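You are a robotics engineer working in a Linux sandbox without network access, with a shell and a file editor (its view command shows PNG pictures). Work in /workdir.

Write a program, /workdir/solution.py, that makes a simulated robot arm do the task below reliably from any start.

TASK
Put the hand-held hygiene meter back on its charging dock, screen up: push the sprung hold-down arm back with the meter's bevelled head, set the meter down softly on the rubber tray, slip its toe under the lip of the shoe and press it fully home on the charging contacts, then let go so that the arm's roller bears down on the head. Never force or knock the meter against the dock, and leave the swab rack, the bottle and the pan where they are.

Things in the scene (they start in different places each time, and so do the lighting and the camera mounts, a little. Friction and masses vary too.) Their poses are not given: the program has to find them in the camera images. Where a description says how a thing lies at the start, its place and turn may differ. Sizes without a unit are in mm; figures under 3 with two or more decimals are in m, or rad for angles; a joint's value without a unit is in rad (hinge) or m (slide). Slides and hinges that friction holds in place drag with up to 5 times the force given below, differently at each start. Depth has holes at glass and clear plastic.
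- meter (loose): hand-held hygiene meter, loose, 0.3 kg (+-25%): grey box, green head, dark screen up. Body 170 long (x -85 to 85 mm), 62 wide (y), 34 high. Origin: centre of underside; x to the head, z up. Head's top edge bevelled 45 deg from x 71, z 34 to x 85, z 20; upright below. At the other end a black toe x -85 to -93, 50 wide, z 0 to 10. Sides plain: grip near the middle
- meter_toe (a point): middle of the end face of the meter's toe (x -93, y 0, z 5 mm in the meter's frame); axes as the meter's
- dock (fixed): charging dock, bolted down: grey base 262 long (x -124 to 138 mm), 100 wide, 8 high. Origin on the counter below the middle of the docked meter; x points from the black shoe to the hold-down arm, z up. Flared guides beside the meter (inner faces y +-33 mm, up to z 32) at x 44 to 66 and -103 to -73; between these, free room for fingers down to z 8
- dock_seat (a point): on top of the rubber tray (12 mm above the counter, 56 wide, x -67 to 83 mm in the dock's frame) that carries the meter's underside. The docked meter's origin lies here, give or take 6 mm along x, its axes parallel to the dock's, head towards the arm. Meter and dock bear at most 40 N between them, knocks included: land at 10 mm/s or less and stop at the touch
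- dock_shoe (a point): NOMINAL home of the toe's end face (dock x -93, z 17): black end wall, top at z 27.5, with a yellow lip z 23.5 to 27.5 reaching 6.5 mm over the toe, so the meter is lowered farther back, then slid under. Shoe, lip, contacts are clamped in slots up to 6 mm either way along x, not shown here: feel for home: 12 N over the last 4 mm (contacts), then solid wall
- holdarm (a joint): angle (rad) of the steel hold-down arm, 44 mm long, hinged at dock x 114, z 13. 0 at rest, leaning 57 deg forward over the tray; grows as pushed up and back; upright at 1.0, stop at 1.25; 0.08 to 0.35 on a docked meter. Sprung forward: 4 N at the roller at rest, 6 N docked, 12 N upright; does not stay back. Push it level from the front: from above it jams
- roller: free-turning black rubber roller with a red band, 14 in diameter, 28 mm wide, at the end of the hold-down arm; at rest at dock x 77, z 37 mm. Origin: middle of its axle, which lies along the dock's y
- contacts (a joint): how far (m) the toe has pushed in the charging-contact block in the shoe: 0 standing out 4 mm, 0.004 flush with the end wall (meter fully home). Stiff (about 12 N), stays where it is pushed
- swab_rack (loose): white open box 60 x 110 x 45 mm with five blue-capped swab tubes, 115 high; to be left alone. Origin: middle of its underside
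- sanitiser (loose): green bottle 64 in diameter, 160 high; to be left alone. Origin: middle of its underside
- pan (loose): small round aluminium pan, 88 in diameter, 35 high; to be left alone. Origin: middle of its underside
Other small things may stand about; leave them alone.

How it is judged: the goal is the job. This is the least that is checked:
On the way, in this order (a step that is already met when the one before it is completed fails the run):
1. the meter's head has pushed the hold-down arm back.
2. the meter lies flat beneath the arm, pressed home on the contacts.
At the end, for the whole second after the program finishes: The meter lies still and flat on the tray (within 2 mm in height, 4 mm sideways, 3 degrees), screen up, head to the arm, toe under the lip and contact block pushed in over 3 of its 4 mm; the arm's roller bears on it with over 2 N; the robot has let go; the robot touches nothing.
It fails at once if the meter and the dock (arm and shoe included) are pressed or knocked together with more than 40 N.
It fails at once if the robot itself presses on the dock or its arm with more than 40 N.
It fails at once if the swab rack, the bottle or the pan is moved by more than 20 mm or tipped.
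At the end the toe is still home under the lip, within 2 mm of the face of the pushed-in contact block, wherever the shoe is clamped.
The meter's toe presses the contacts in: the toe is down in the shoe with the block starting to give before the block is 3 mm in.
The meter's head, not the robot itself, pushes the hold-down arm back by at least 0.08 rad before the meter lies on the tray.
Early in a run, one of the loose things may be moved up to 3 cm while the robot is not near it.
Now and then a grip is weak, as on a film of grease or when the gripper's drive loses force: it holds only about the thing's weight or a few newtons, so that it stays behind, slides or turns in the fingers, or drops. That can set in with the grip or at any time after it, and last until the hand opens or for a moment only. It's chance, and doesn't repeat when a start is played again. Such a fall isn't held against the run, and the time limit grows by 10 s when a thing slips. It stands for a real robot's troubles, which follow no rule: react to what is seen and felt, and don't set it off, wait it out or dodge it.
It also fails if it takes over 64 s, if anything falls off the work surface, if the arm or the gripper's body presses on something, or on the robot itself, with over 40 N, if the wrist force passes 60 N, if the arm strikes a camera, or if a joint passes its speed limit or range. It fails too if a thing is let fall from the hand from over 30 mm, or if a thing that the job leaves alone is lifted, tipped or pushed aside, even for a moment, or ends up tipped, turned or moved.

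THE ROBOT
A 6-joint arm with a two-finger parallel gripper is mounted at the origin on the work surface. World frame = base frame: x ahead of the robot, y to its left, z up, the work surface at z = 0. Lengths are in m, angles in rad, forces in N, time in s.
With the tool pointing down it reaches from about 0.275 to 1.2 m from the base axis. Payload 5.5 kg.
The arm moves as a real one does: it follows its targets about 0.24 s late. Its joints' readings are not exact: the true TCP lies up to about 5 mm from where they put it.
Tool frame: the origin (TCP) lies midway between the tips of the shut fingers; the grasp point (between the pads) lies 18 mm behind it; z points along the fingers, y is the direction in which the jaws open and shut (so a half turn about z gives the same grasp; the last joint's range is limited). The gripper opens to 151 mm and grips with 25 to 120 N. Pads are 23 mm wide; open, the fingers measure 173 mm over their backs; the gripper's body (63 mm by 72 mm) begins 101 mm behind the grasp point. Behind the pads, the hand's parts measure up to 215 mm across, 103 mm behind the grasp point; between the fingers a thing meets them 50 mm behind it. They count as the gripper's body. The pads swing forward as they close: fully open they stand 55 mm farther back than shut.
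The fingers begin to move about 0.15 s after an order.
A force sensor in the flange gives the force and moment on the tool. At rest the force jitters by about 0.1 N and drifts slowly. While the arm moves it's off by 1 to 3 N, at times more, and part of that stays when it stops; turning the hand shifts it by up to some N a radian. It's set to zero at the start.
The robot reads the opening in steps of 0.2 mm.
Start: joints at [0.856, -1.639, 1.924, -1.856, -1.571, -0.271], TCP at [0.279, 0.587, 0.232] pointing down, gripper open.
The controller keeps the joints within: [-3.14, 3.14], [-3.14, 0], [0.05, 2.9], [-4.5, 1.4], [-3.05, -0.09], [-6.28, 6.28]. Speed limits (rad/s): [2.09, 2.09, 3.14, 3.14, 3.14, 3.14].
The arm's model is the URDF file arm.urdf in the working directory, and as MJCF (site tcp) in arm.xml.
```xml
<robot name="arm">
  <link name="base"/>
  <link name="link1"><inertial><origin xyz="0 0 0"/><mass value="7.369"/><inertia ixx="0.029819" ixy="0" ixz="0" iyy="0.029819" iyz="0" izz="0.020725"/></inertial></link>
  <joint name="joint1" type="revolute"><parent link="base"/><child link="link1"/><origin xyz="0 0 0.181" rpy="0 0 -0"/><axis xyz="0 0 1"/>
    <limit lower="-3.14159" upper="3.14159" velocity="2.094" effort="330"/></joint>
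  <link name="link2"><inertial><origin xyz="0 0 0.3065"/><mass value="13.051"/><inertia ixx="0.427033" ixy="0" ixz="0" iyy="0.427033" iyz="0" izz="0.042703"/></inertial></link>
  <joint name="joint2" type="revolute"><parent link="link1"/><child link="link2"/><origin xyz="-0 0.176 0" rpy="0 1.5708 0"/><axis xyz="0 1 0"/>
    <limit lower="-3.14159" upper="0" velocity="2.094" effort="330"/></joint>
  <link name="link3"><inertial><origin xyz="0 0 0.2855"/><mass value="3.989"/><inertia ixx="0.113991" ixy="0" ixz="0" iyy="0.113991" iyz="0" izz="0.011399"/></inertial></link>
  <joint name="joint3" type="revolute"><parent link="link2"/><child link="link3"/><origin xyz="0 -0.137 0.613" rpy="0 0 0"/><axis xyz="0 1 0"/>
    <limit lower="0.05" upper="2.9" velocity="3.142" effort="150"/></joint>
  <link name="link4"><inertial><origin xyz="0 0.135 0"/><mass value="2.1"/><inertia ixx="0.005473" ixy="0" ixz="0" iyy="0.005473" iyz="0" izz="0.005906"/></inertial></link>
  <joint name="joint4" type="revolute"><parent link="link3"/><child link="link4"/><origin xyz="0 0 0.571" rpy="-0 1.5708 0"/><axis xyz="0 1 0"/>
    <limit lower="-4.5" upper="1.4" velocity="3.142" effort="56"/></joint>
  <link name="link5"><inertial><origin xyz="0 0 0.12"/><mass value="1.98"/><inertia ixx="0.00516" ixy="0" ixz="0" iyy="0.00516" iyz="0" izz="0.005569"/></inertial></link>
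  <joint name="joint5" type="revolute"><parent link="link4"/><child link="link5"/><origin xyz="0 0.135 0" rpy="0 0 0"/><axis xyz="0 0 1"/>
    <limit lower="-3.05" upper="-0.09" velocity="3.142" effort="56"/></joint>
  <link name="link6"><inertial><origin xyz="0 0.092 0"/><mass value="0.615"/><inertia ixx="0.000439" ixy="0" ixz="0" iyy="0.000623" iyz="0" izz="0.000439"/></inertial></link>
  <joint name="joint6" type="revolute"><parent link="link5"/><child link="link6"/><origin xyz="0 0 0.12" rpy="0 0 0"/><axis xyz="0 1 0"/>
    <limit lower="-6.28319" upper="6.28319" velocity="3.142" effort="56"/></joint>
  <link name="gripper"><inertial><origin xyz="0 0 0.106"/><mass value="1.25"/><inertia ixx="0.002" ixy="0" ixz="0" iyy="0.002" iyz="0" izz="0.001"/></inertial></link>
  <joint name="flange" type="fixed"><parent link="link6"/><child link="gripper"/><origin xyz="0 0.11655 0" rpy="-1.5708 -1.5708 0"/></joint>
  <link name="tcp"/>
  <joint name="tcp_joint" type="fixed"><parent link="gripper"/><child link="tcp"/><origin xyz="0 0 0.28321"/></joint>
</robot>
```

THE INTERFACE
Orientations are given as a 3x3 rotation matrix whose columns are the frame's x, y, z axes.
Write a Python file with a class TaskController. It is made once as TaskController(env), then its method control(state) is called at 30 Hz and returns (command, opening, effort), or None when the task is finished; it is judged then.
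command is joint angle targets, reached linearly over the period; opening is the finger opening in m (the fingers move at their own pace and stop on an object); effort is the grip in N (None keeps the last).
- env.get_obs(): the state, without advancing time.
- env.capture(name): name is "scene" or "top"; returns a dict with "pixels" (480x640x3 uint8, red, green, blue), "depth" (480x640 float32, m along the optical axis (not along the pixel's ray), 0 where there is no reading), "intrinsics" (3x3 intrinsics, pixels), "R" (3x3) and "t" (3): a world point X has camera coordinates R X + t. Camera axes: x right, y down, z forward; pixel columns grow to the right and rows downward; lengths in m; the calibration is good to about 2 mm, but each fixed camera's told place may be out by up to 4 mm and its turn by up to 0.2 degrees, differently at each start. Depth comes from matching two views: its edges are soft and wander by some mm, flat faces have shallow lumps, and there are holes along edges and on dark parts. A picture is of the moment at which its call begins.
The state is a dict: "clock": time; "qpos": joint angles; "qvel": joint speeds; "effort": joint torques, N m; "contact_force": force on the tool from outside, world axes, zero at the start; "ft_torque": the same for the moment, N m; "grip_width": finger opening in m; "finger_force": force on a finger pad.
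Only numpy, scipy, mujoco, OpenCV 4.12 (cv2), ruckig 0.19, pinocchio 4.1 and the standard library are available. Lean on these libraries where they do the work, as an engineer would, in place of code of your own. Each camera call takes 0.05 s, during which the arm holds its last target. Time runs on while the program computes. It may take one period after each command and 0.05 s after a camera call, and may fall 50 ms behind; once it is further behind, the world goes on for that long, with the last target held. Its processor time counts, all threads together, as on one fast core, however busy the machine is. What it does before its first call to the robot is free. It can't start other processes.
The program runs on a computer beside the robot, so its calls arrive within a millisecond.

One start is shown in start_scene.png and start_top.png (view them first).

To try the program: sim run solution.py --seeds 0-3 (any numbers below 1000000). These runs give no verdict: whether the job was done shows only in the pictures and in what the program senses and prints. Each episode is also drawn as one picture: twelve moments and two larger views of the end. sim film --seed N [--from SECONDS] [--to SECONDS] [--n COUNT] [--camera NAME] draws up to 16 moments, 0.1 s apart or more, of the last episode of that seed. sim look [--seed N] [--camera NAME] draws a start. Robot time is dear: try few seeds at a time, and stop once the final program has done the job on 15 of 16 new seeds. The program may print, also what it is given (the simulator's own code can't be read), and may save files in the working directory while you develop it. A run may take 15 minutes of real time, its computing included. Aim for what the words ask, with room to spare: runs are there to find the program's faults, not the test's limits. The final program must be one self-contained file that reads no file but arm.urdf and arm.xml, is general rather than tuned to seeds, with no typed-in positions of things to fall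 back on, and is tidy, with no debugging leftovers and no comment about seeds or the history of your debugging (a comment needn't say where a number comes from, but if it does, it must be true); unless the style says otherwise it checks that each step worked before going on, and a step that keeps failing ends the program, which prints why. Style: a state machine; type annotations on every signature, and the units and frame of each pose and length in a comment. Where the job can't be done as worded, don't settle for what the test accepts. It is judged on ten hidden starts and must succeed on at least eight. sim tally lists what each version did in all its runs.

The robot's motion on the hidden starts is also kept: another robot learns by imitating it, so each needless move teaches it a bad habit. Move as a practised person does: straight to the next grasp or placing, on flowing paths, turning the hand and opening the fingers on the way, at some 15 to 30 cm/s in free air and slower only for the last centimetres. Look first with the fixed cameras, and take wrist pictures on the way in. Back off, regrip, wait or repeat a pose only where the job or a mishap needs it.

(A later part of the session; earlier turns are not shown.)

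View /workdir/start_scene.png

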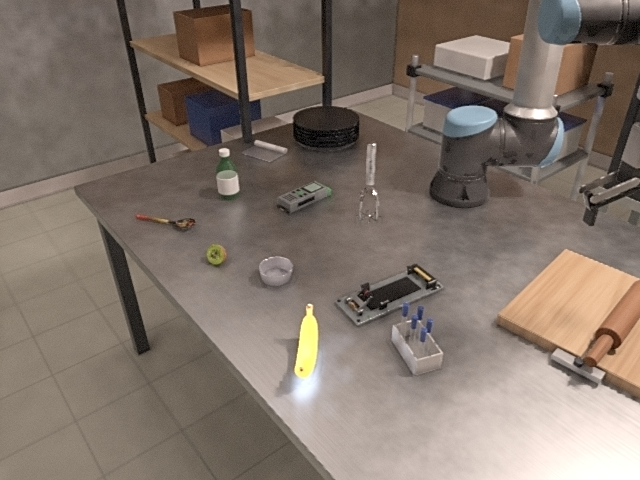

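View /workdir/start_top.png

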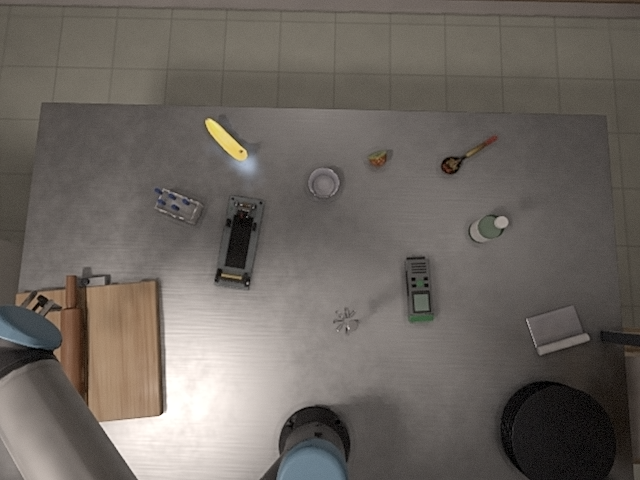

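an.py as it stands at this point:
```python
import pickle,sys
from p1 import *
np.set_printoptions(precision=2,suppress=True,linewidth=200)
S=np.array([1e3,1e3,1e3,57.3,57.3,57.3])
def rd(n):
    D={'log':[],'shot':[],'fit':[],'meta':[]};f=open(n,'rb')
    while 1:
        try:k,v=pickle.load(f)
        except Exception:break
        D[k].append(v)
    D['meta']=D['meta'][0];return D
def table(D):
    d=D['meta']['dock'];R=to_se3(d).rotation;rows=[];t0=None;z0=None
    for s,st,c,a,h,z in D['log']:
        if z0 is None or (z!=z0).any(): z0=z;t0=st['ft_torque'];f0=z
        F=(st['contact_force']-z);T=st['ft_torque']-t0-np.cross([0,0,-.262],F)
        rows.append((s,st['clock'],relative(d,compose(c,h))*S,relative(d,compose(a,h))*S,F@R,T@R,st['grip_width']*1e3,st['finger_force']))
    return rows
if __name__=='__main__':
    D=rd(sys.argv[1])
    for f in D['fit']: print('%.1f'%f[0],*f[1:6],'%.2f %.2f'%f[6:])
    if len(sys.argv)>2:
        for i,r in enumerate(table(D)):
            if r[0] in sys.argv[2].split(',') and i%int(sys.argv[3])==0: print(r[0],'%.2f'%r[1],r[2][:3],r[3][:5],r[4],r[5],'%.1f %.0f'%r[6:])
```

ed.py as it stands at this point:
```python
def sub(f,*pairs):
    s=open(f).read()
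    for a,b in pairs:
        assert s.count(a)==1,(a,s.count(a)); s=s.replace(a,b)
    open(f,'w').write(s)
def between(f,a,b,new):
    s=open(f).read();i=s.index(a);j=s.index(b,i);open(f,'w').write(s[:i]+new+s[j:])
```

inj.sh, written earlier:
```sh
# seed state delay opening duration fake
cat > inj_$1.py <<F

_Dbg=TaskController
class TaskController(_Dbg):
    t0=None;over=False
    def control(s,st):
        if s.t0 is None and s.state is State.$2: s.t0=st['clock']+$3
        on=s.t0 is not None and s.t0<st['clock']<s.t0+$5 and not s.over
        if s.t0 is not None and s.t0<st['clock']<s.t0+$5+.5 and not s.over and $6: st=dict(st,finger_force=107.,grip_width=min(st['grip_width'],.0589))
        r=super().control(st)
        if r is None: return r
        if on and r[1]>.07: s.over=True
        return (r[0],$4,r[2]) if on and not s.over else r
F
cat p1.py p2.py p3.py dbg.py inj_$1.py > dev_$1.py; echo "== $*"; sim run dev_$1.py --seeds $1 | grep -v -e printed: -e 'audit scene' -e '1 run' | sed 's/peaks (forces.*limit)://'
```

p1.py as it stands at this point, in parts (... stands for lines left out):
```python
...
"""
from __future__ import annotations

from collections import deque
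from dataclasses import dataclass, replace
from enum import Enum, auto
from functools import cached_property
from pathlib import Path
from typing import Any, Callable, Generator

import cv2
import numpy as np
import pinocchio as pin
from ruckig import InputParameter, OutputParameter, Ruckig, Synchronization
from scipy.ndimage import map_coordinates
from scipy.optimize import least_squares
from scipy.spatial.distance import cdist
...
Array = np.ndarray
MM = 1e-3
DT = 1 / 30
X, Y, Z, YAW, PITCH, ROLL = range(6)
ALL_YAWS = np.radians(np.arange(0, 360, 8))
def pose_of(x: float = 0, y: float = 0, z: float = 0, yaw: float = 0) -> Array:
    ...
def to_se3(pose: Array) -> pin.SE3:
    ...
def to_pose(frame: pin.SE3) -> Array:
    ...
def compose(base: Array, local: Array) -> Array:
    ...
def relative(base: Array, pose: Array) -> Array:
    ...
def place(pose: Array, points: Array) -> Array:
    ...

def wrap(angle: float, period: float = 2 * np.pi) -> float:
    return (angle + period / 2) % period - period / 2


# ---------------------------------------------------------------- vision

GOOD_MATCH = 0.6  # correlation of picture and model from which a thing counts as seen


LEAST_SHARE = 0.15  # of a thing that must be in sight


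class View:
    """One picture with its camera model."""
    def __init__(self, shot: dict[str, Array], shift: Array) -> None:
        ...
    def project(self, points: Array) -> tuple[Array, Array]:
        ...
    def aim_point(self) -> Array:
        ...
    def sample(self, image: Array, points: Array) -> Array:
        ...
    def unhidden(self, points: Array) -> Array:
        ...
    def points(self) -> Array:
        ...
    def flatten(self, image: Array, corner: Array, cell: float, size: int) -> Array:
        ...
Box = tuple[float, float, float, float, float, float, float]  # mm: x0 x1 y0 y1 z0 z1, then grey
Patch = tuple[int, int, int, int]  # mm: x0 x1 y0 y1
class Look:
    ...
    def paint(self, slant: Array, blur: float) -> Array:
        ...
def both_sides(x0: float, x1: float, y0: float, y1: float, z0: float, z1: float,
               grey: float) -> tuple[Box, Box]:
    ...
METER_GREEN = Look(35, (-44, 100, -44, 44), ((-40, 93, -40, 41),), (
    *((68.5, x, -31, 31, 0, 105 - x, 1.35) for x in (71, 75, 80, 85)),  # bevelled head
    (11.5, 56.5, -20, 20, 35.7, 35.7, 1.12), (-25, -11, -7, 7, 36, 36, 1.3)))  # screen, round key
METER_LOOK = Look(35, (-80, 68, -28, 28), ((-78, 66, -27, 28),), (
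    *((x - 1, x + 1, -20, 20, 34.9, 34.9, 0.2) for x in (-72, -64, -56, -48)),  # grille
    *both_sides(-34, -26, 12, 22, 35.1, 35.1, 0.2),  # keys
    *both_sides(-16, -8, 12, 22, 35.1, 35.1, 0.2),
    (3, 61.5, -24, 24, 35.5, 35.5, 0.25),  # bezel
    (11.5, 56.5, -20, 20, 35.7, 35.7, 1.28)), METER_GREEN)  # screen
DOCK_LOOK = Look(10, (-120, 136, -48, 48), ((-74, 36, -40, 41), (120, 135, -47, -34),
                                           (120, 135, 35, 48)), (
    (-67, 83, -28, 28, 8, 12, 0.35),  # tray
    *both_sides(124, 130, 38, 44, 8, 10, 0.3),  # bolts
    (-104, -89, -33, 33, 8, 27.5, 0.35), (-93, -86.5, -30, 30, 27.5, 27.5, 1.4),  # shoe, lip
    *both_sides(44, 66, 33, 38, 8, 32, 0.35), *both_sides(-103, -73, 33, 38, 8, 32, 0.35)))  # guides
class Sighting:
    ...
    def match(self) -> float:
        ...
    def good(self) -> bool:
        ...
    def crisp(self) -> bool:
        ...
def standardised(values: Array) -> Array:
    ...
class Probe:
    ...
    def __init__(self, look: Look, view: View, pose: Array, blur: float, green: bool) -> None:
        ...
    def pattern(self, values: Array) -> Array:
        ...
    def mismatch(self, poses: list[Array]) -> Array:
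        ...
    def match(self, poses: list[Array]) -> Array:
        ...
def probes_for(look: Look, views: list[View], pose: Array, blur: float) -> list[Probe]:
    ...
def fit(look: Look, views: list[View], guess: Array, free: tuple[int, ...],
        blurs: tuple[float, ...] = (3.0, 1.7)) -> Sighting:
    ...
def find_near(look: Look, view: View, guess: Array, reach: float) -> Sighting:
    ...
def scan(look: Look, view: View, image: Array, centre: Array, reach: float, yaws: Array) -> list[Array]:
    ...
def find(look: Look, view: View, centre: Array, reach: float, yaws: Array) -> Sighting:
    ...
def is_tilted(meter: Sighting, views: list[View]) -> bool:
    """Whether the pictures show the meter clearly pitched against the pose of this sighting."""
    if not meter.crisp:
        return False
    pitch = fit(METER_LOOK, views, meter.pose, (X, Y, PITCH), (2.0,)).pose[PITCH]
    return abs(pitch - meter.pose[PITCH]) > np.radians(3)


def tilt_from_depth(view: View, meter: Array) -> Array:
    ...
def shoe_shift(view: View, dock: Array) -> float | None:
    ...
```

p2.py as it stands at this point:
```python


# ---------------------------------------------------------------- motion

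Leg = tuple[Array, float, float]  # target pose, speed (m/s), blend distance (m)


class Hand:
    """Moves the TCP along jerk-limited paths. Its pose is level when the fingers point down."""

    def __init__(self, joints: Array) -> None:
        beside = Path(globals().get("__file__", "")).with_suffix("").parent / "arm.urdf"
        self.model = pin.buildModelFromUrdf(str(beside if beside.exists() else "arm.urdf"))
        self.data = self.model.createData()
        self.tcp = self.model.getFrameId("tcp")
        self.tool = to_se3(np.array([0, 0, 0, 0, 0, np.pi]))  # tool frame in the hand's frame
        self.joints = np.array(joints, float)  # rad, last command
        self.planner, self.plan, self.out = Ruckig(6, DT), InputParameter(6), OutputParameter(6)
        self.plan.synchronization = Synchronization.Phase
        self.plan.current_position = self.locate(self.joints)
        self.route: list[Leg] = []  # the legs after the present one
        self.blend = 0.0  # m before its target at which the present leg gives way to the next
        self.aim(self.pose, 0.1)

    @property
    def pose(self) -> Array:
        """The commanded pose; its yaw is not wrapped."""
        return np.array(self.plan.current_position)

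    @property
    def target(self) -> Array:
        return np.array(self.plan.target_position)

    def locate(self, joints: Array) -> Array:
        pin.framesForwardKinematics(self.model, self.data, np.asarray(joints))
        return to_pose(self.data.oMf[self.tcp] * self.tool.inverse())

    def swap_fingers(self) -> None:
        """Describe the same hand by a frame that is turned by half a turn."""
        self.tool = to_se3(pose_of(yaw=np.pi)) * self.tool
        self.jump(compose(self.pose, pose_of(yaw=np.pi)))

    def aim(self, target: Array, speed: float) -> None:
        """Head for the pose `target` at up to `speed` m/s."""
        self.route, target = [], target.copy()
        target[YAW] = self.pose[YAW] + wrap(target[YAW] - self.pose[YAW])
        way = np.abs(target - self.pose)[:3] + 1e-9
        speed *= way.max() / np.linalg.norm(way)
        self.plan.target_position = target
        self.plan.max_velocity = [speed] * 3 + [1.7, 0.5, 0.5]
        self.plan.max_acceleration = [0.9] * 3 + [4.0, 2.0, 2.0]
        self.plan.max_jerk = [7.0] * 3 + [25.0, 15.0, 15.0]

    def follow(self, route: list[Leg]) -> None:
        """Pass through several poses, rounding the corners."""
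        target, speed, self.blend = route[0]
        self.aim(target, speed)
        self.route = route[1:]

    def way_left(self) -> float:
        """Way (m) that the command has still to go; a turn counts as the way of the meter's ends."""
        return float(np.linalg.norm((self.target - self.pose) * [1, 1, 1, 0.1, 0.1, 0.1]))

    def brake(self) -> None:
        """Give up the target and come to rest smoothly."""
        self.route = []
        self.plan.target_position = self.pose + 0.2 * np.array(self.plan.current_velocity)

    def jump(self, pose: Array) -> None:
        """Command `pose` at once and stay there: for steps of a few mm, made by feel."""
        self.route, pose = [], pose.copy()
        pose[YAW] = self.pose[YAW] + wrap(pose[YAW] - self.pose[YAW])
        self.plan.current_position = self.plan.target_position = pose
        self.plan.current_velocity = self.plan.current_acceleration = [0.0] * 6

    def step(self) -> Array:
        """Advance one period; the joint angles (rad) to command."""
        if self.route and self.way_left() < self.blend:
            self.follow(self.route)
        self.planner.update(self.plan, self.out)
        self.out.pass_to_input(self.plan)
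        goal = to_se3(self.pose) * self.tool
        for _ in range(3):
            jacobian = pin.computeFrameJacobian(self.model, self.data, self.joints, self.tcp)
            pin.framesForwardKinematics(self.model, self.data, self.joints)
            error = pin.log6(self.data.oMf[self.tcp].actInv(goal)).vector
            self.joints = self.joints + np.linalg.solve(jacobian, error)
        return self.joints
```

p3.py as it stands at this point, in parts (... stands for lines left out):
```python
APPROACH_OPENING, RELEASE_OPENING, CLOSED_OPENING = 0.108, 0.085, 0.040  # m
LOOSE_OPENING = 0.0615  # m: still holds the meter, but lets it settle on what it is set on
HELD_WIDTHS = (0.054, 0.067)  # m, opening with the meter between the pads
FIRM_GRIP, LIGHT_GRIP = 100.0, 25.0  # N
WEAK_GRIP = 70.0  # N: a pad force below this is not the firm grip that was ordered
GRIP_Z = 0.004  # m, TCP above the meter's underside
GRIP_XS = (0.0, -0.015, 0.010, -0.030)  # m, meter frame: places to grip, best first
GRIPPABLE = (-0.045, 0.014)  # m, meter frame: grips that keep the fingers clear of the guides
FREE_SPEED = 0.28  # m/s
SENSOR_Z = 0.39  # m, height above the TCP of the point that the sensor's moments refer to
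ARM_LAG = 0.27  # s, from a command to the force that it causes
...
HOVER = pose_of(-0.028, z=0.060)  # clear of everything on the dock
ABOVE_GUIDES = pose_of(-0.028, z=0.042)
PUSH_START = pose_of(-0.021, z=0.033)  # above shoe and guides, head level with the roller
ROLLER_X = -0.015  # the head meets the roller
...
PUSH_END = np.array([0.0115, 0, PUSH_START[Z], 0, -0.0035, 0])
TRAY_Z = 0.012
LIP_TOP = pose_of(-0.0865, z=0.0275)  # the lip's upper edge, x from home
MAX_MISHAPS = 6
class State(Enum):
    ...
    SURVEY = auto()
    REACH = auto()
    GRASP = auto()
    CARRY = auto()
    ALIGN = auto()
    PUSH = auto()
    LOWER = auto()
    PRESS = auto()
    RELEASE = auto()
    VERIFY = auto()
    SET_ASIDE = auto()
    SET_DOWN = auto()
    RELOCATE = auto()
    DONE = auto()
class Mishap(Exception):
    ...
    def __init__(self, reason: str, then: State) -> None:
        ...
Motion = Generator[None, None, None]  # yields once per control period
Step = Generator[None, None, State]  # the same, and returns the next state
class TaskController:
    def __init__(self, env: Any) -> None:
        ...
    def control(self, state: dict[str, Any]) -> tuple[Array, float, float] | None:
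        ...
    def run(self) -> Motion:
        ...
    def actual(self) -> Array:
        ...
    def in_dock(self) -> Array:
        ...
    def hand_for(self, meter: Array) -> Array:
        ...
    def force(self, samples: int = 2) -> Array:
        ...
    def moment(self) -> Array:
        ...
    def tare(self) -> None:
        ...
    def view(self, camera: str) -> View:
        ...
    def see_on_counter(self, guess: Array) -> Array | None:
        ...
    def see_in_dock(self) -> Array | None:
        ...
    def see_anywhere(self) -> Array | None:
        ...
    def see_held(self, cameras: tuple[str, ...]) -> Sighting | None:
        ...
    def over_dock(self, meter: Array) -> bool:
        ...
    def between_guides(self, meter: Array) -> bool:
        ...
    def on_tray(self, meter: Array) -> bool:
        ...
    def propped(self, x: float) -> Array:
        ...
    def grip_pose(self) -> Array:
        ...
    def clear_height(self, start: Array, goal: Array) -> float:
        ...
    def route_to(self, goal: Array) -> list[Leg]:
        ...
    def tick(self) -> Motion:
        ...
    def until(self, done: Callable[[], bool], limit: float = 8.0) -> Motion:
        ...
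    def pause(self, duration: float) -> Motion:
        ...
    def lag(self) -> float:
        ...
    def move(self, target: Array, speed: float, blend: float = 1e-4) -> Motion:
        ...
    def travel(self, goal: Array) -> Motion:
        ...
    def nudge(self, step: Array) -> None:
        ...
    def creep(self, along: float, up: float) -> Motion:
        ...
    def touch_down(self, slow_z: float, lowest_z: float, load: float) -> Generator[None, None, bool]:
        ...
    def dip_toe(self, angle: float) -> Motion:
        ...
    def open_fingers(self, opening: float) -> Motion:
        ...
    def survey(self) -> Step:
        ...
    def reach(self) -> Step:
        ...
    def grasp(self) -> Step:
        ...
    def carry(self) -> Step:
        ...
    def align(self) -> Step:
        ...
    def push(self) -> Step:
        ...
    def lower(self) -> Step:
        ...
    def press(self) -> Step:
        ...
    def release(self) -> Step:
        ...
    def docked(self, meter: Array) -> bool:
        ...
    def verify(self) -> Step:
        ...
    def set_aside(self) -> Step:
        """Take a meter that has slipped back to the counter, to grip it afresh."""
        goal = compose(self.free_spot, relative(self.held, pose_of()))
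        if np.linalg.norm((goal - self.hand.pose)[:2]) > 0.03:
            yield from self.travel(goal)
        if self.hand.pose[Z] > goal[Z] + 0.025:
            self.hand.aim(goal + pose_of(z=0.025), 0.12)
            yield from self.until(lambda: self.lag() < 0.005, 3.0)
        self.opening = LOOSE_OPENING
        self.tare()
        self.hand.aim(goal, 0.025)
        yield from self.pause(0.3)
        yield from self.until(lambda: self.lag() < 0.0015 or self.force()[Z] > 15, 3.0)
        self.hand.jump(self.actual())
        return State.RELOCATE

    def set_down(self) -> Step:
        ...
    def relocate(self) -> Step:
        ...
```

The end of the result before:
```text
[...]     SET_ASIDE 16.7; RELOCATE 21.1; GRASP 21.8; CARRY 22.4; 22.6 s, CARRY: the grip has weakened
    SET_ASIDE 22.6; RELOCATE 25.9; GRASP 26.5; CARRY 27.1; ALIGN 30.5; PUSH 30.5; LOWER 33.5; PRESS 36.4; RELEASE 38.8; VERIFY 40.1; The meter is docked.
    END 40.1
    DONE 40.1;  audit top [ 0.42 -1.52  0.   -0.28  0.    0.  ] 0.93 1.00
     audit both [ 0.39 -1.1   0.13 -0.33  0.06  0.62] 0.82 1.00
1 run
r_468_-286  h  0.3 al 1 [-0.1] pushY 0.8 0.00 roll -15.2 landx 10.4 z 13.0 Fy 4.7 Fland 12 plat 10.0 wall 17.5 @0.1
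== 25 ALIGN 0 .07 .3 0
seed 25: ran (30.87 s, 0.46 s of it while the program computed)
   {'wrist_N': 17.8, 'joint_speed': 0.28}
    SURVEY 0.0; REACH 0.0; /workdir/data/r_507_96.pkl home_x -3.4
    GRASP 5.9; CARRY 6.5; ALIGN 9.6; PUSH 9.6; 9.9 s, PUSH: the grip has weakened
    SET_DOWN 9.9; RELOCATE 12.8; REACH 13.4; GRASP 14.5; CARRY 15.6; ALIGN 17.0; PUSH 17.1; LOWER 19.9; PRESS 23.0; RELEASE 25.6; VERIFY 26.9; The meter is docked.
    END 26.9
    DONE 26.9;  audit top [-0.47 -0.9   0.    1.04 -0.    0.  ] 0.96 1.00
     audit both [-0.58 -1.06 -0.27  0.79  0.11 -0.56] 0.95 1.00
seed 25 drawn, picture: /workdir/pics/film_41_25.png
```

```bash
cd /workdir; python3 an.py data/r_468_-286.pkl CARRY,ALIGN 8 | head -n 120; cat crop.py; ls -t pics | head -5
```

```text
2.4 REACH 1 (0, 1, 3) [  31.58  593.88    0.   -117.68    0.      0.  ] [  33.43  592.73    0.   -117.6     0.      0.  ] 0.74 0.34
4.8 CARRY 1 (0, 1) [  32.84  591.08   45.86 -117.18   -0.07   -0.01] [  34.97  591.02   45.86 -117.18   -0.07   -0.01] 0.79 0.64
4.8 CARRY 1 (0, 1) [  34.97  591.02   45.86 -117.18   -0.07   -0.01] [  35.09  591.     45.86 -117.18   -0.07   -0.01] 0.80 0.60
4.8 CARRY 1 (0, 1, 4) [  35.09  591.     45.86 -117.18   -0.07   -0.01] [  35.05  590.93   45.86 -117.18   -0.14   -0.01] 0.80 0.60
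7.5 ALIGN 1 (0, 1) [-23.06   2.06  60.05  -0.44   0.02   0.03] [-25.7    0.92  60.05  -0.44   0.02   0.03] 0.40 0.96
7.5 ALIGN 1 (0, 1) [-23.09  -1.94  60.05  -0.44   0.02   0.03] [-25.24  -0.78  60.05  -0.44   0.02   0.03] 0.89 0.96
7.5 ALIGN 1 (0, 1) [-25.24  -0.78  60.05  -0.44   0.02   0.03] [-25.63  -0.85  60.05  -0.44   0.02   0.03] 0.89 0.96
7.5 ALIGN 1 (0, 1, 4) [-25.63  -0.85  60.05  -0.44   0.02   0.03] [-23.66  -0.05  60.05  -0.44  -3.39   0.03] 0.89 0.96
12.7 RELOCATE 1 (0, 1, 3) [  31.55  594.39    0.   -117.68    0.      0.  ] [  33.6   593.21    0.   -117.86    0.      0.  ] 0.79 0.70
14.0 CARRY 1 (0, 1) [  32.79  591.52   45.57 -117.18   -0.08   -0.01] [  34.82  591.64   45.57 -117.18   -0.08   -0.01] 0.76 0.73
14.0 CARRY 1 (0, 1) [  34.82  591.64   45.57 -117.18   -0.08   -0.01] [  35.02  591.55   45.57 -117.18   -0.08   -0.01] 0.78 0.62
14.0 CARRY 1 (0, 1, 4) [  35.02  591.55   45.57 -117.18   -0.08   -0.01] [  34.98  591.48   45.57 -117.18   -0.16   -0.01] 0.78 0.62
16.7 ALIGN 1 (0, 1) [-23.02   2.09  60.06  -0.45   0.02   0.03] [-25.19   1.24  60.06  -0.45   0.02   0.03] 0.40 0.96
16.7 ALIGN 1 (0, 1) [-23.05  -1.91  60.06  -0.45   0.02   0.03] [-25.33  -0.68  60.06  -0.45   0.02   0.03] 0.89 0.96
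16.7 ALIGN 1 (0, 1) [-25.33  -0.68  60.06  -0.45   0.02   0.03] [-25.69  -0.55  60.06  -0.45   0.02   0.03] 0.91 0.95
16.7 ALIGN 1 (0, 1, 4) [-25.69  -0.55  60.06  -0.45   0.02   0.03] [-27.99  -1.81  60.06  -0.45   5.14   0.03] 0.92 0.94
21.8 RELOCATE 1 (0, 1, 3) [  31.58  594.44    0.   -117.68    0.      0.  ] [  33.45  593.32    0.   -117.9     0.      0.  ] 0.78 0.63
26.5 RELOCATE 1 (0, 1, 3) [  33.25  594.91    0.   -117.68    0.      0.  ] [  35.49  593.97    0.   -118.14    0.      0.  ] 0.77 0.64
30.5 ALIGN 1 (0, 1) [-23.27   1.7   59.99  -0.36   0.02   0.03] [-25.76   0.3   59.99  -0.36   0.02   0.03] 0.35 0.96
30.5 ALIGN 1 (0, 1) [-27.29  -2.28  59.99  -0.36   0.02   0.03] [-27.29  -2.28  59.99  -0.36   0.02   0.03] 0.00 0.00
30.5 ALIGN 1 (0, 1) [-25.76   0.3   59.99  -0.36   0.02   0.03] [-25.95   0.23  59.99  -0.36   0.02   0.03] 0.35 0.95
33.5 PUSH 1 (0, 1) [ 8.21  0.39 32.18 -0.02 -0.04  0.05] [ 7.98  0.93 32.18 -0.02 -0.04  0.05] 0.57 0.95
33.5 PUSH 1 (0, 1) [ 7.98  0.93 32.18 -0.02 -0.04  0.05] [ 7.89  0.78 32.18 -0.02 -0.04  0.05] 0.54 0.94
33.5 PUSH 1 (0, 1, 4) [ 7.89  0.78 32.18 -0.02 -0.04  0.05] [ 8.14  0.88 32.18 -0.02 -0.26  0.05] 0.55 0.94
40.1 VERIFY 1 (0, 1) [ 0.26 -0.   12.    0.   -0.    0.  ] [ 0.58 -1.42 12.    0.   -0.    0.  ] 0.71 0.77
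40.1 VERIFY 1 (0, 1, 4) [ 0.58 -1.42 12.    0.   -0.    0.  ] [ 0.58 -1.44 12.    0.    0.06  0.  ] 0.70 0.76
CARRY 4.27 [ 31.27 593.29   1.89] [  32.25  593.53    0.01 -117.68    0.  ] [-1.23 -0.48 13.09] [-0.03  0.53  0.03] 58.9 106
CARRY 4.53 [ 31.27 593.29  42.61] [  30.73  593.14    7.4  -117.68   -0.12] [ 0.51  2.28 -4.62] [-0.59  0.17  0.01] 58.9 107
CARRY 4.80 [ 37.38 574.11  63.71] [  32.3   592.13   41.97 -117.41   -0.08] [ 1.17  2.41 -2.3 ] [-0.45  0.37  0.02] 58.9 107
CARRY 5.12 [ 44.88 505.78  63.72] [  38.46  563.85   61.19 -111.36   -0.06] [ 0.06  2.36 -4.03] [-0.32  0.08 -0.  ] 58.9 107
CARRY 5.38 [ 52.29 431.95  63.72] [ 46.04 502.36  63.3  -99.66  -0.06] [-1.97  0.16 -4.06] [ 0.02 -0.47 -0.01] 58.9 107
CARRY 5.65 [ 59.7  358.15  63.72] [ 53.7  430.43  63.53 -86.31  -0.05] [-3.38 -0.64 -2.85] [ 0.19 -0.82 -0.03] 58.9 107
CARRY 5.92 [ 58.95 285.7   63.72] [ 60.95 357.29  63.52 -72.66  -0.03] [-3.08 -1.9  -4.23] [ 0.5  -0.81 -0.05] 58.9 107
CARRY 6.18 [ 39.19 213.63  63.72] [ 56.72 284.4   63.54 -58.45  -0.02] [-3.65 -2.96 -2.22] [ 0.78 -0.98 -0.04] 58.9 107
CARRY 6.45 [ 19.31 141.59  63.72] [ 39.81 212.1   63.52 -43.93  -0.  ] [-4.5  -5.2  -3.19] [ 1.35 -1.13 -0.05] 58.9 107
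CARRY 6.72 [-0.6  69.58 63.72] [ 20.42 140.22  63.5  -29.37   0.01] [-5.3  -4.67 -4.08] [ 1.19 -1.33 -0.03] 58.9 107
CARRY 6.98 [-20.34   9.62  63.37] [  0.61  68.86  63.52 -14.83   0.01] [-4.77 -7.74 -2.25] [ 1.91 -1.21 -0.  ] 58.9 107
CARRY 7.25 [-28.  -0.  60.] [-18.79  16.79  62.12  -3.74   0.01] [-3.63 -9.26 -3.97] [ 2.09 -0.8   0.  ] 58.9 107
ALIGN 7.52 [-28.  -0.  60.] [-26.74   2.63  60.13  -0.57   0.02] [-3.78 -8.27 -3.55] [ 2.07 -0.92  0.01] 58.9 107
CARRY 13.53 [ 31.21 593.74  17.68] [  31.55  593.82    0.42 -117.68   -0.05] [ 0.16  0.09 -3.89] [-0.05  0.15  0.01] 58.7 107
CARRY 13.80 [ 33.28 590.93  59.78] [  31.02  593.64   23.16 -117.68   -0.12] [ 1.04 -0.25 -3.93] [0.08 0.31 0.01] 58.7 107
CARRY 14.12 [ 41.12 543.1   63.42] [  35.51  581.99   56.88 -115.08   -0.07] [ 0.46  2.23 -3.12] [-0.32  0.17  0.02] 58.7 107
CARRY 14.38 [ 48.54 469.3   63.42] [  42.08  536.23   62.44 -105.94   -0.07] [ 0.6   1.33 -3.21] [-0.22  0.17 -0.01] 58.7 107
CARRY 14.65 [ 55.95 395.48  63.42] [ 49.86 467.22  63.2  -93.07  -0.06] [-1.94 -0.92 -2.58] [ 0.26 -0.48 -0.01] 58.7 107
CARRY 14.92 [ 63.03 322.25  63.42] [ 57.43 394.25  63.23 -79.54  -0.05] [-3.04 -1.39 -3.01] [ 0.35 -0.77 -0.03] 58.7 107
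CARRY 15.18 [ 49.1  250.07  63.42] [ 61.41 321.24  63.24 -65.67  -0.03] [-4.27 -3.59 -2.41] [ 0.93 -1.22 -0.05] 58.7 107
CARRY 15.45 [ 29.28 178.02  63.42] [ 48.91 248.57  63.24 -51.26  -0.01] [-2.79 -3.53 -1.85] [ 0.9  -0.71 -0.04] 58.7 107
CARRY 15.72 [  9.42 106.    63.42] [ 30.24 176.54  63.21 -36.72  -0.  ] [-3.74 -5.1  -3.89] [ 1.3  -0.93 -0.04] 58.7 107
CARRY 15.98 [-10.46  34.82  63.42] [ 10.62 104.74  63.21 -22.16   0.01] [-2.22 -6.58 -2.85] [ 1.68 -0.54 -0.02] 58.7 107
CARRY 16.25 [-27.32   0.48  60.65] [-9.37 38.05 63.22 -8.33  0.01] [-3.15 -8.02 -3.16] [ 1.79 -0.78  0.01] 58.7 107
CARRY 16.52 [-28.  -0.  60.] [-24.24   6.76  60.81  -1.51   0.02] [-3.31 -9.71 -2.34] [ 2.34 -0.75  0.01] 58.7 107
CARRY 22.53 [ 31.23 593.76   1.54] [  32.39  594.07   -0.12 -117.68    0.01] [-0.98  0.02 13.3 ] [0.02 0.19 0.15] 58.9 108
CARRY 27.38 [ 32.89 594.23  17.62] [  33.28  594.32    0.4  -117.68   -0.06] [-0.2   0.28 -4.54] [-0.1   0.05  0.01] 58.7 107
CARRY 27.65 [ 34.94 591.42  59.72] [  32.7   594.13   23.11 -117.68   -0.13] [-1.08  0.53 -4.45] [-0.11 -0.25  0.01] 58.7 107
CARRY 27.92 [ 42.6  543.59  63.36] [  36.43  585.35   54.12 -115.69   -0.07] [-0.27  2.42 -2.73] [-0.33 -0.02  0.02] 58.7 107
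CARRY 28.18 [ 49.84 469.75  63.36] [  43.49  537.28   62.   -106.07   -0.08] [-0.65 -0.94 -1.91] [ 0.37 -0.13 -0.01] 58.7 107
CARRY 28.45 [ 57.08 395.91  63.36] [ 51.16 467.74  63.09 -93.11  -0.07] [-1.8   1.35 -2.6 ] [-0.33 -0.43 -0.02] 58.7 107
CARRY 28.72 [ 63.98 322.67  63.36] [ 58.55 394.68  63.17 -79.59  -0.05] [-2.48 -0.72 -1.22] [ 0.19 -0.59 -0.02] 58.7 107
CARRY 28.98 [ 49.89 250.55  63.36] [ 62.36 321.66  63.18 -65.74  -0.04] [-3.26 -2.94 -2.21] [ 0.76 -0.94 -0.04] 58.7 107
CARRY 29.25 [ 29.91 178.56  63.36] [ 49.68 249.04  63.18 -51.34  -0.02] [-4.15 -4.33 -3.21] [ 1.11 -1.05 -0.04] 58.7 107
CARRY 29.52 [  9.89 106.6   63.36] [ 30.86 177.07  63.16 -36.81  -0.01] [-3.57 -5.2  -2.73] [ 1.33 -0.88 -0.03] 58.7 107
CARRY 29.78 [-10.16  35.4   63.36] [ 11.07 105.33  63.15 -22.27   0.  ] [-5.96 -6.45 -2.56] [ 1.66 -1.52 -0.03] 58.7 107
CARRY 30.05 [-27.35   0.53  60.62] [-9.07 38.51 63.16 -8.43  0.  ] [-4.96 -9.27 -2.83] [ 2.14 -1.24  0.01] 58.7 107
CARRY 30.32 [-28.  -0.  60.] [-24.18   6.87  60.79  -1.54   0.02] [-3.46 -8.54 -3.52] [ 2.04 -0.8   0.  ] 58.7 107
from an import *
D=rd(sys.argv[1]);M=D['meta'];row=[]
for s in D['shot'][int(sys.argv[2]):int(sys.argv[3])]:
    v=View(s[3],M['shifts'][s[2]]);P=s[4][:3].copy() if s[1]!='SURVEY' else M['meter'][:3].copy();P[2]=.05;c=v.project(P[None])[0][:,0].round()
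    im=cv2.resize(cv2.getRectSubPix(np.ascontiguousarray(v.pixels[...,::-1]),(120,100),(c[1]+.5,c[0]+.5)),None,fx=4,fy=4,interpolation=2);cv2.putText(im,'%.1f %s'%s[:2],(5,20),0,.6,(0,255,255));row.append(im)
while len(row)%4: row.append(row[0]*0)
cv2.imwrite(sys.argv[4],np.vstack([np.hstack(row[i:i+4]) for i in range(0,len(row),4)]))
film_41_25.png
film_40_20.png
a.png
film_39_24.png
film_38_23.png
```

```bash
cd /workdir; python3 an.py data/r_468_-286.pkl SET_ASIDE 4 | grep 'SET_ASIDE' | awk '$2>19'; cat > t10.py <<'E'
from an import *
import glob
for n in sorted(glob.glob('old/*.pkl')+glob.glob('data/r_*')):
    D=rd(n);F=D['fit']
    for i,f in enumerate(F):
        if f[3]==(0,1,4) and abs(f[5][4]-f[4][4])>1.2: print(n,'%.1f'%f[0],f[1],f[2],'%.1f'%(f[5][4]-f[4][4]),'%.2f -> %.2f'%(F[i-1][6],f[6]))
E
timeout 200 python3 t10.py
```

View /workdir/pics/film_41_25.png

```text
SET_ASIDE 19.02 [ 38.25 557.05  63.23] [ 45.13 484.11  62.96 -95.48  -0.01] [-0.79 -1.83 -2.75] [ 0.46 -0.16 -0.03] 58.7 107
SET_ASIDE 19.15 [ 35.63 583.06  62.96] [  42.35  520.84   63.09 -102.62   -0.01] [-0.18 -0.73 -3.77] [ 0.27 -0.03 -0.02] 58.7 107
SET_ASIDE 19.28 [ 34.67 593.21  55.16] [  39.4   553.23   62.97 -109.18   -0.01] [ 1.07  0.43 -2.06] [ 0.13  0.32 -0.  ] 58.7 107
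SET_ASIDE 19.42 [ 33.59 593.85  41.45] [  37.05  575.5    59.85 -113.79    0.  ] [-0.31  1.46 -1.44] [-0.11 -0.04 -0.01] 58.7 107
SET_ASIDE 19.55 [ 32.5  593.87  28.68] [  35.18  586.64   51.3  -116.12   -0.  ] [ 1.11  0.16 -1.46] [0.09 0.32 0.  ] 58.7 107
SET_ASIDE 19.68 [ 31.58 593.88  25.  ] [  33.64  591.15   40.02 -117.09   -0.02] [ 1.59 -0.95 -2.97] [0.3  0.42 0.01] 58.7 107
SET_ASIDE 19.82 [ 31.58 593.88  25.  ] [  32.27  592.81   31.34 -117.47   -0.03] [ 0.51 -0.07 -2.63] [0.03 0.18 0.01] 58.7 107
SET_ASIDE 19.95 [ 31.58 593.88  23.99] [  31.62  593.44   27.26 -117.6    -0.03] [0.75 0.12 0.37] [-0.04  0.17  0.01] 58.7 107
SET_ASIDE 20.08 [ 31.58 593.88  20.66] [  31.45  593.69   25.3  -117.65   -0.02] [0.15 0.39 1.12] [-0.11  0.01  0.01] 61.6 18
SET_ASIDE 20.22 [ 31.58 593.88  17.33] [  31.38  593.78   22.97 -117.67   -0.02] [-0.55  0.25  0.28] [-0.07 -0.15 -0.01] 61.6 15
SET_ASIDE 20.35 [ 31.58 593.88  13.99] [  31.34  593.81   20.06 -117.68   -0.02] [ 0.11 -0.17  1.21] [ 0.03  0.01 -0.  ] 61.6 15
SET_ASIDE 20.48 [ 31.58 593.88  10.66] [  31.32  593.81   16.89 -117.68   -0.02] [0.12 0.18 0.62] [-0.06  0.01  0.  ] 61.6 15
SET_ASIDE 20.62 [ 31.58 593.88   7.33] [  31.31  593.82   13.62 -117.68   -0.02] [-0.02 -0.15  0.62] [ 0.02 -0.03 -0.  ] 61.6 15
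SET_ASIDE 20.75 [ 31.58 593.88   3.99] [  31.31  593.82   10.31 -117.68   -0.02] [-0.43 -0.22 -0.3 ] [ 0.04 -0.12  0.  ] 61.6 15
SET_ASIDE 20.88 [ 31.58 593.88   0.7 ] [  31.31  593.82    6.99 -117.68   -0.02] [-0.91  0.08  0.39] [-0.03 -0.26 -0.  ] 61.6 15
SET_ASIDE 21.02 [ 31.58 593.88   0.  ] [  31.29  593.81    3.71 -117.68   -0.02] [ 0.11 -0.46  0.24] [0.11 0.02 0.  ] 61.6 15
SET_ASIDE 22.67 [ 31.25 593.77  15.06] [  31.16  593.74    0.02 -117.68   -0.09] [  2.6    0.85 -16.17] [-0.36  0.72  0.01] 61.6 13
SET_ASIDE 22.80 [ 31.28 593.78  27.99] [  30.97  593.68    6.21 -117.68   -0.11] [  3.02  -0.03 -18.56] [-0.15  0.95  0.01] 61.6 14
SET_ASIDE 22.93 [ 31.31 593.79  28.73] [  31.09  593.73   16.55 -117.68   -0.1 ] [  2.38   0.94 -16.91] [-0.37  0.73  0.01] 61.6 14
SET_ASIDE 23.07 [ 31.34 593.8   25.5 ] [  31.31  593.79   23.75 -117.68   -0.07] [  3.23   0.7  -17.56] [-0.31  0.97  0.01] 61.6 14
SET_ASIDE 23.20 [ 31.37 593.81  22.26] [  31.27  593.78   25.41 -117.68   -0.06] [  2.58   0.24 -17.42] [-0.19  0.79  0.01] 61.6 14
SET_ASIDE 23.33 [ 31.4  593.82  19.01] [  31.14  593.76   24.06 -117.68   -0.07] [  2.57   0.85 -17.68] [-0.35  0.79  0.01] 61.6 14
SET_ASIDE 23.47 [ 31.43 593.83  15.77] [  31.12  593.75   21.52 -117.68   -0.07] [  2.52   0.63 -16.48] [-0.3   0.76  0.01] 61.6 14
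SET_ASIDE 23.60 [ 31.46 593.84  12.53] [  31.13  593.76   18.53 -117.68   -0.06] [  2.13   0.63 -16.7 ] [-0.31  0.67  0.01] 61.6 14
SET_ASIDE 23.73 [ 31.49 593.85   9.29] [  31.16  593.77   15.39 -117.68   -0.06] [  2.03   1.11 -17.68] [-0.42  0.64  0.02] 61.6 14
SET_ASIDE 23.87 [ 31.51 593.86   6.05] [  31.18  593.77   12.18 -117.68   -0.05] [  2.34   0.33 -17.42] [-0.22  0.72  0.01] 61.6 14
SET_ASIDE 24.00 [ 31.54 593.87   2.8 ] [  31.21  593.78    8.95 -117.68   -0.04] [  1.82   0.32 -17.46] [-0.23  0.58  0.02] 61.6 14
SET_ASIDE 24.13 [ 31.57 593.88   0.08] [  31.24  593.79    5.71 -117.68   -0.04] [  2.37   0.11 -16.8 ] [-0.18  0.72 -0.  ] 61.6 14
SET_ASIDE 24.27 [ 31.58 593.88   0.  ] [  31.23  593.79    2.69 -117.68   -0.03] [  2.78   0.24 -17.33] [-0.21  0.83  0.02] 61.6 14
SET_ASIDE 24.40 [ 31.58 593.88   0.  ] [  32.03  594.03    1.65 -117.68    0.03] [-0.44 -0.81  0.03] [-0.16  1.55  0.05] 61.6 15
SET_ASIDE 24.53 [ 31.58 593.88   0.  ] [  32.55  594.15    1.38 -117.68    0.07] [-1.39 -0.54  4.1 ] [-0.34  1.47  0.03] 61.6 15
SET_ASIDE 24.67 [ 31.58 593.88   0.  ] [  32.79  594.21    1.32 -117.68    0.09] [-2.67 -1.06  8.78] [-0.32  1.51  0.02] 61.6 16
SET_ASIDE 24.80 [ 31.58 593.88   0.  ] [  32.9   594.24    1.31 -117.68    0.1 ] [-3.45 -1.14  9.89] [-0.33  1.45  0.03] 61.6 16
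SET_ASIDE 24.93 [ 31.58 593.88   0.  ] [  32.91  594.24    1.3  -117.68    0.1 ] [-3.72 -1.4  10.53] [-0.32  1.51  0.01] 61.6 16
SET_ASIDE 25.07 [ 31.58 593.88   0.  ] [  32.91  594.24    1.29 -117.68    0.1 ] [-4.05 -1.14 10.63] [-0.42  1.49  0.02] 61.6 16
SET_ASIDE 25.20 [ 31.58 593.88   0.  ] [  32.91  594.24    1.29 -117.68    0.1 ] [-3.77 -0.85 10.7 ] [-0.49  1.59  0.02] 61.6 16
SET_ASIDE 25.33 [ 31.58 593.88   0.  ] [  32.91  594.24    1.29 -117.68    0.1 ] [-3.69 -1.22 10.68] [-0.4   1.61  0.01] 61.6 16
SET_ASIDE 25.47 [ 31.58 593.88   0.  ] [  32.91  594.24    1.29 -117.68    0.1 ] [-3.73 -1.13 10.56] [-0.43  1.59  0.01] 61.6 16
SET_ASIDE 25.60 [ 31.58 593.88   0.  ] [  32.91  594.24    1.29 -117.68    0.1 ] [-3.94 -1.19 10.94] [-0.42  1.55  0.01] 61.6 16
SET_ASIDE 25.73 [ 31.58 593.88   0.  ] [  32.91  594.24    1.3  -117.68    0.1 ] [-3.81 -1.04 10.88] [-0.45  1.58  0.01] 61.6 16
data/r_468_-286.pkl 7.5 ALIGN 1 -3.4 0.89 -> 0.89
data/r_468_-286.pkl 16.7 ALIGN 1 5.1 0.91 -> 0.92
old/b_r_546_-182.pkl 9.8 PUSH 1 1.7 0.74 -> 0.78
old/c_r_438_206.pkl 52.7 ALIGN 1 1.4 0.87 -> 0.88
old/c_r_438_206.pkl 67.0 ALIGN 1 1.7 0.88 -> 0.88
old/c_r_544_-160.pkl 7.8 ALIGN 1 -1.9 0.79 -> 0.84
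old/c_r_544_-160.pkl 10.4 PUSH 1 -1.3 0.81 -> 0.84
old/r_507_-299.pkl 14.8 RELOCATE 1 1.3 0.83 -> 0.78
old/r_507_-299.pkl 35.7 RELOCATE 1 1.3 0.89 -> 0.90
old/r_527_221.pkl 11.1 PUSH 1 1.3 0.72 -> 0.73
```

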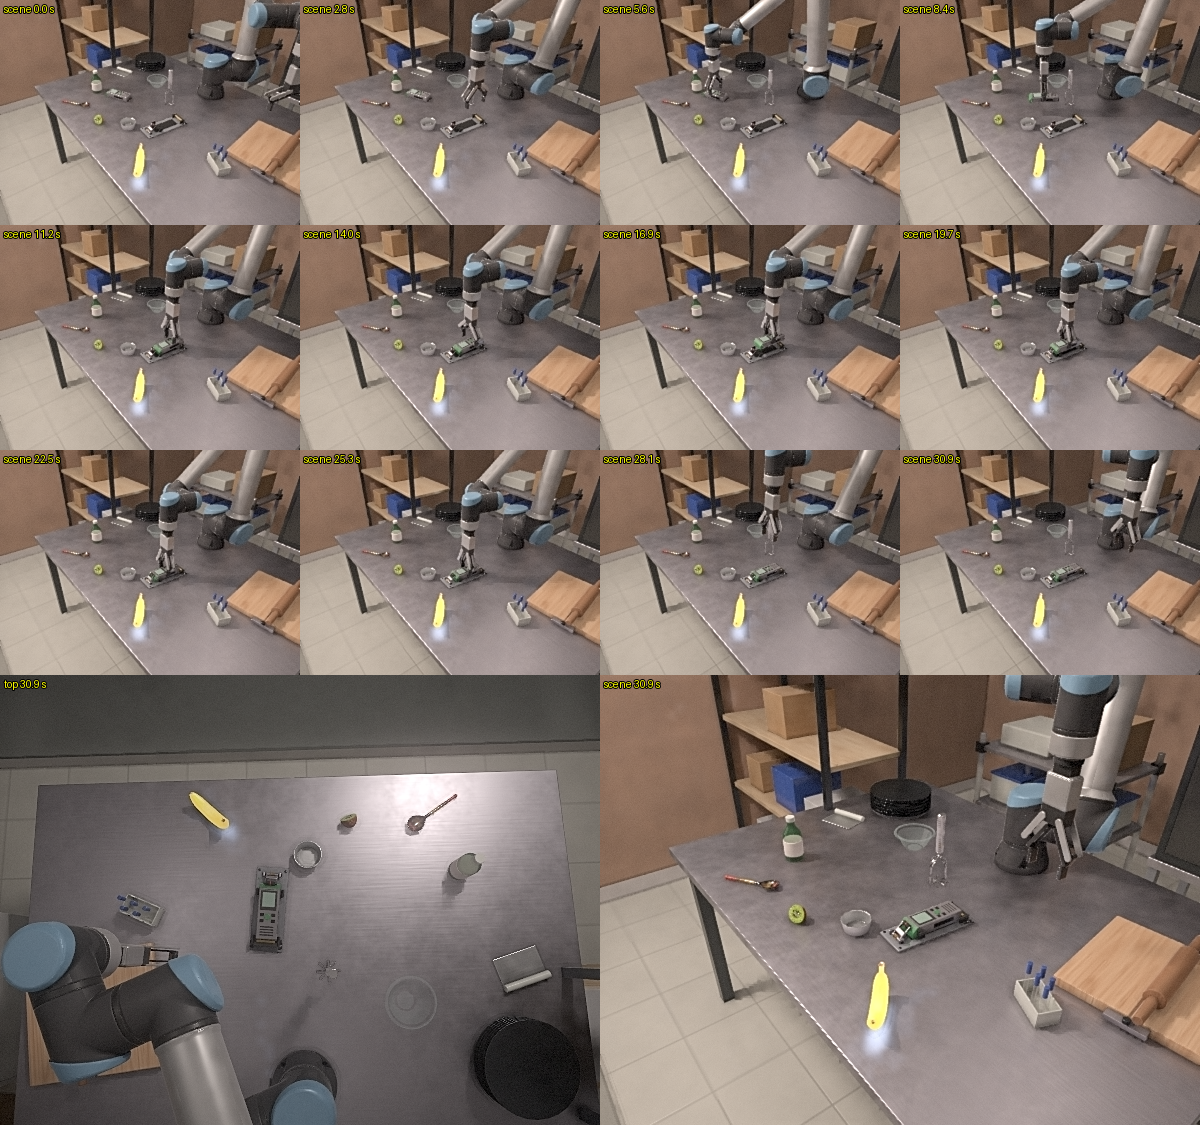

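```bash
cd /workdir; timeout 60 python3 - <<'E'
from ed import *
sub('p1.py',
('''    pitch = fit(METER_LOOK, views, meter.pose, (X, Y, PITCH), (2.0,)).pose[PITCH]
    return abs(pitch - meter.pose[PITCH]) > np.radians(3)''',
'''    pitch = fit(METER_LOOK, views, meter.pose, (X, Y, PITCH), (2.0,)).pose[PITCH]
    from_above = all(view.R[2, Z] < -0.9 for view in views)  # from there, pitch hardly shows
    return abs(pitch - meter.pose[PITCH]) > np.radians(10 if from_above else 3)'''),
('from pathlib import Path\n',''),
('''counts as seen


LEAST''','''counts as seen
LEAST'''))
sub('p2.py',
('''        beside = Path(globals().get("__file__", "")).with_suffix("").parent / "arm.urdf"
        self.model = pin.buildModelFromUrdf(str(beside if beside.exists() else "arm.urdf"))
''','''        self.model = pin.buildModelFromUrdf("arm.urdf")
'''))
sub('p3.py',
('''        goal = compose(self.free_spot, relative(self.held, pose_of()))
        if np.linalg.norm((goal - self.hand.pose)[:2]) > 0.03:
''','''        goal = compose(self.free_spot, relative(self.held, pose_of()))
        if np.linalg.norm((goal - self.actual())[:3]) < 0.004:  # it has not yet left the counter
            self.hand.jump(goal + pose_of(z=0.001))
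            yield from self.pause(0.35)
            return State.RELOCATE
        if np.linalg.norm((goal - self.hand.pose)[:2]) > 0.03:
'''),
('self.lag() < 0.0015 or self.force()[Z] > 15, 3.0)','self.lag() < 0.0025 or self.force()[Z] > 15, 2.0)'))
E
timeout 60 python3 - <<'E'
from an import *
D=rd('data/r_468_-286.pkl')
for s in D['shot'][:2]: print(s[2],s[3]['R'][2])
E
timeout 900 sh inj.sh 26 PUSH 1.2 .0619 30 1 </dev/null; timeout 900 sh inj.sh 27 LOWER 1.0 .0619 30 0 </dev/null;  timeout 900 sh inj.sh 28 PRESS 0.3 .0619 30 0 </dev/null
```

```text
top [ 0.13 -0.03 -0.99]
scene [-0.52 -0.63 -0.58]
== 26 PUSH 1.2 .0619 30 1
seed 26: ran (33.44 s, 0.68 s of it while the program computed)
   {'wrist_N': 21.09, 'joint_speed': 0.28}
    SURVEY 0.0; REACH 0.0; /workdir/data/r_500_184.pkl home_x 4.0
    GRASP 5.6; CARRY 6.2; ALIGN 9.1; PUSH 9.1; 12.2 s, PUSH: the meter has shifted in the fingers
    SET_DOWN 12.2; RELOCATE 14.6; REACH 15.2; GRASP 16.8; CARRY 17.9; ALIGN 19.5; PUSH 19.5; LOWER 22.6; PRESS 25.6; RELEASE 28.1; VERIFY 29.3; The meter is docked.
    END 29.4
    DONE 29.4;  audit top [ 0.46  0.2   0.   -0.38  0.    0.  ] 0.92 1.00
     audit both [ 0.43  0.4  -0.48 -0.29  0.17  0.27] 0.89 1.00
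seed 26 drawn, picture: /workdir/pics/film_42_26.png
== 27 LOWER 1.0 .0619 30 0
seed 27: ran (38.72 s, 0.55 s of it while the program computed)
   {'wrist_N': 18.86, 'joint_speed': 0.4}
    SURVEY 0.0; REACH 0.0; /workdir/data/r_497_-197.pkl home_x 5.4
    GRASP 4.0; CARRY 4.6; ALIGN 7.3; PUSH 7.3; LOWER 10.5; 11.8 s, LOWER: the grip has weakened
    SET_DOWN 11.8; RELOCATE 13.3; REACH 13.9; GRASP 15.3; 16.4 s, GRASP: the grip is weak
    RELOCATE 16.4; GRASP 17.0; CARRY 18.3; 19.0 s, CARRY: the grip has weakened
    SET_DOWN 19.0; RELOCATE 21.4; REACH 22.0; GRASP 22.6; CARRY 23.6; ALIGN 25.1; PUSH 25.2; LOWER 28.4; PRESS 31.0; RELEASE 33.5; VERIFY 34.7; The meter is docked.
    END 34.8
    DONE 34.8;  audit top [-0.38 -0.03  0.   -0.21  0.    0.  ] 0.96 1.00
     audit both [-0.53 -0.21  0.25 -0.3   0.13 -0.46] 0.93 1.00
seed 27 drawn, picture: /workdir/pics/film_43_27.png
== 28 PRESS 0.3 .0619 30 0
seed 28: ran (29.64 s, 0.49 s of it while the program computed)
   {'wrist_N': 27.66, 'joint_speed': 0.37}
    SURVEY 0.0; REACH 0.0; /workdir/data/r_487_215.pkl home_x -1.3
    GRASP 6.0; CARRY 6.6; ALIGN 10.3; PUSH 10.3; LOWER 13.2; PRESS 16.3; 19.9 s, PRESS: the fingers slide along the meter
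    RELOCATE 19.9; REACH 20.5; GRASP 21.4; PRESS 22.5; RELEASE 24.4; VERIFY 25.7; The meter is docked.
    END 25.7
    DONE 25.7;  audit top [-0.62  0.71  0.   -0.07  0.    0.  ] 0.96 0.98
     audit both [-0.38  0.61 -0.61 -0.16 -0.03 -0.3 ] 0.95 0.98
seed 28 drawn, picture: /workdir/pics/film_44_28.png
```

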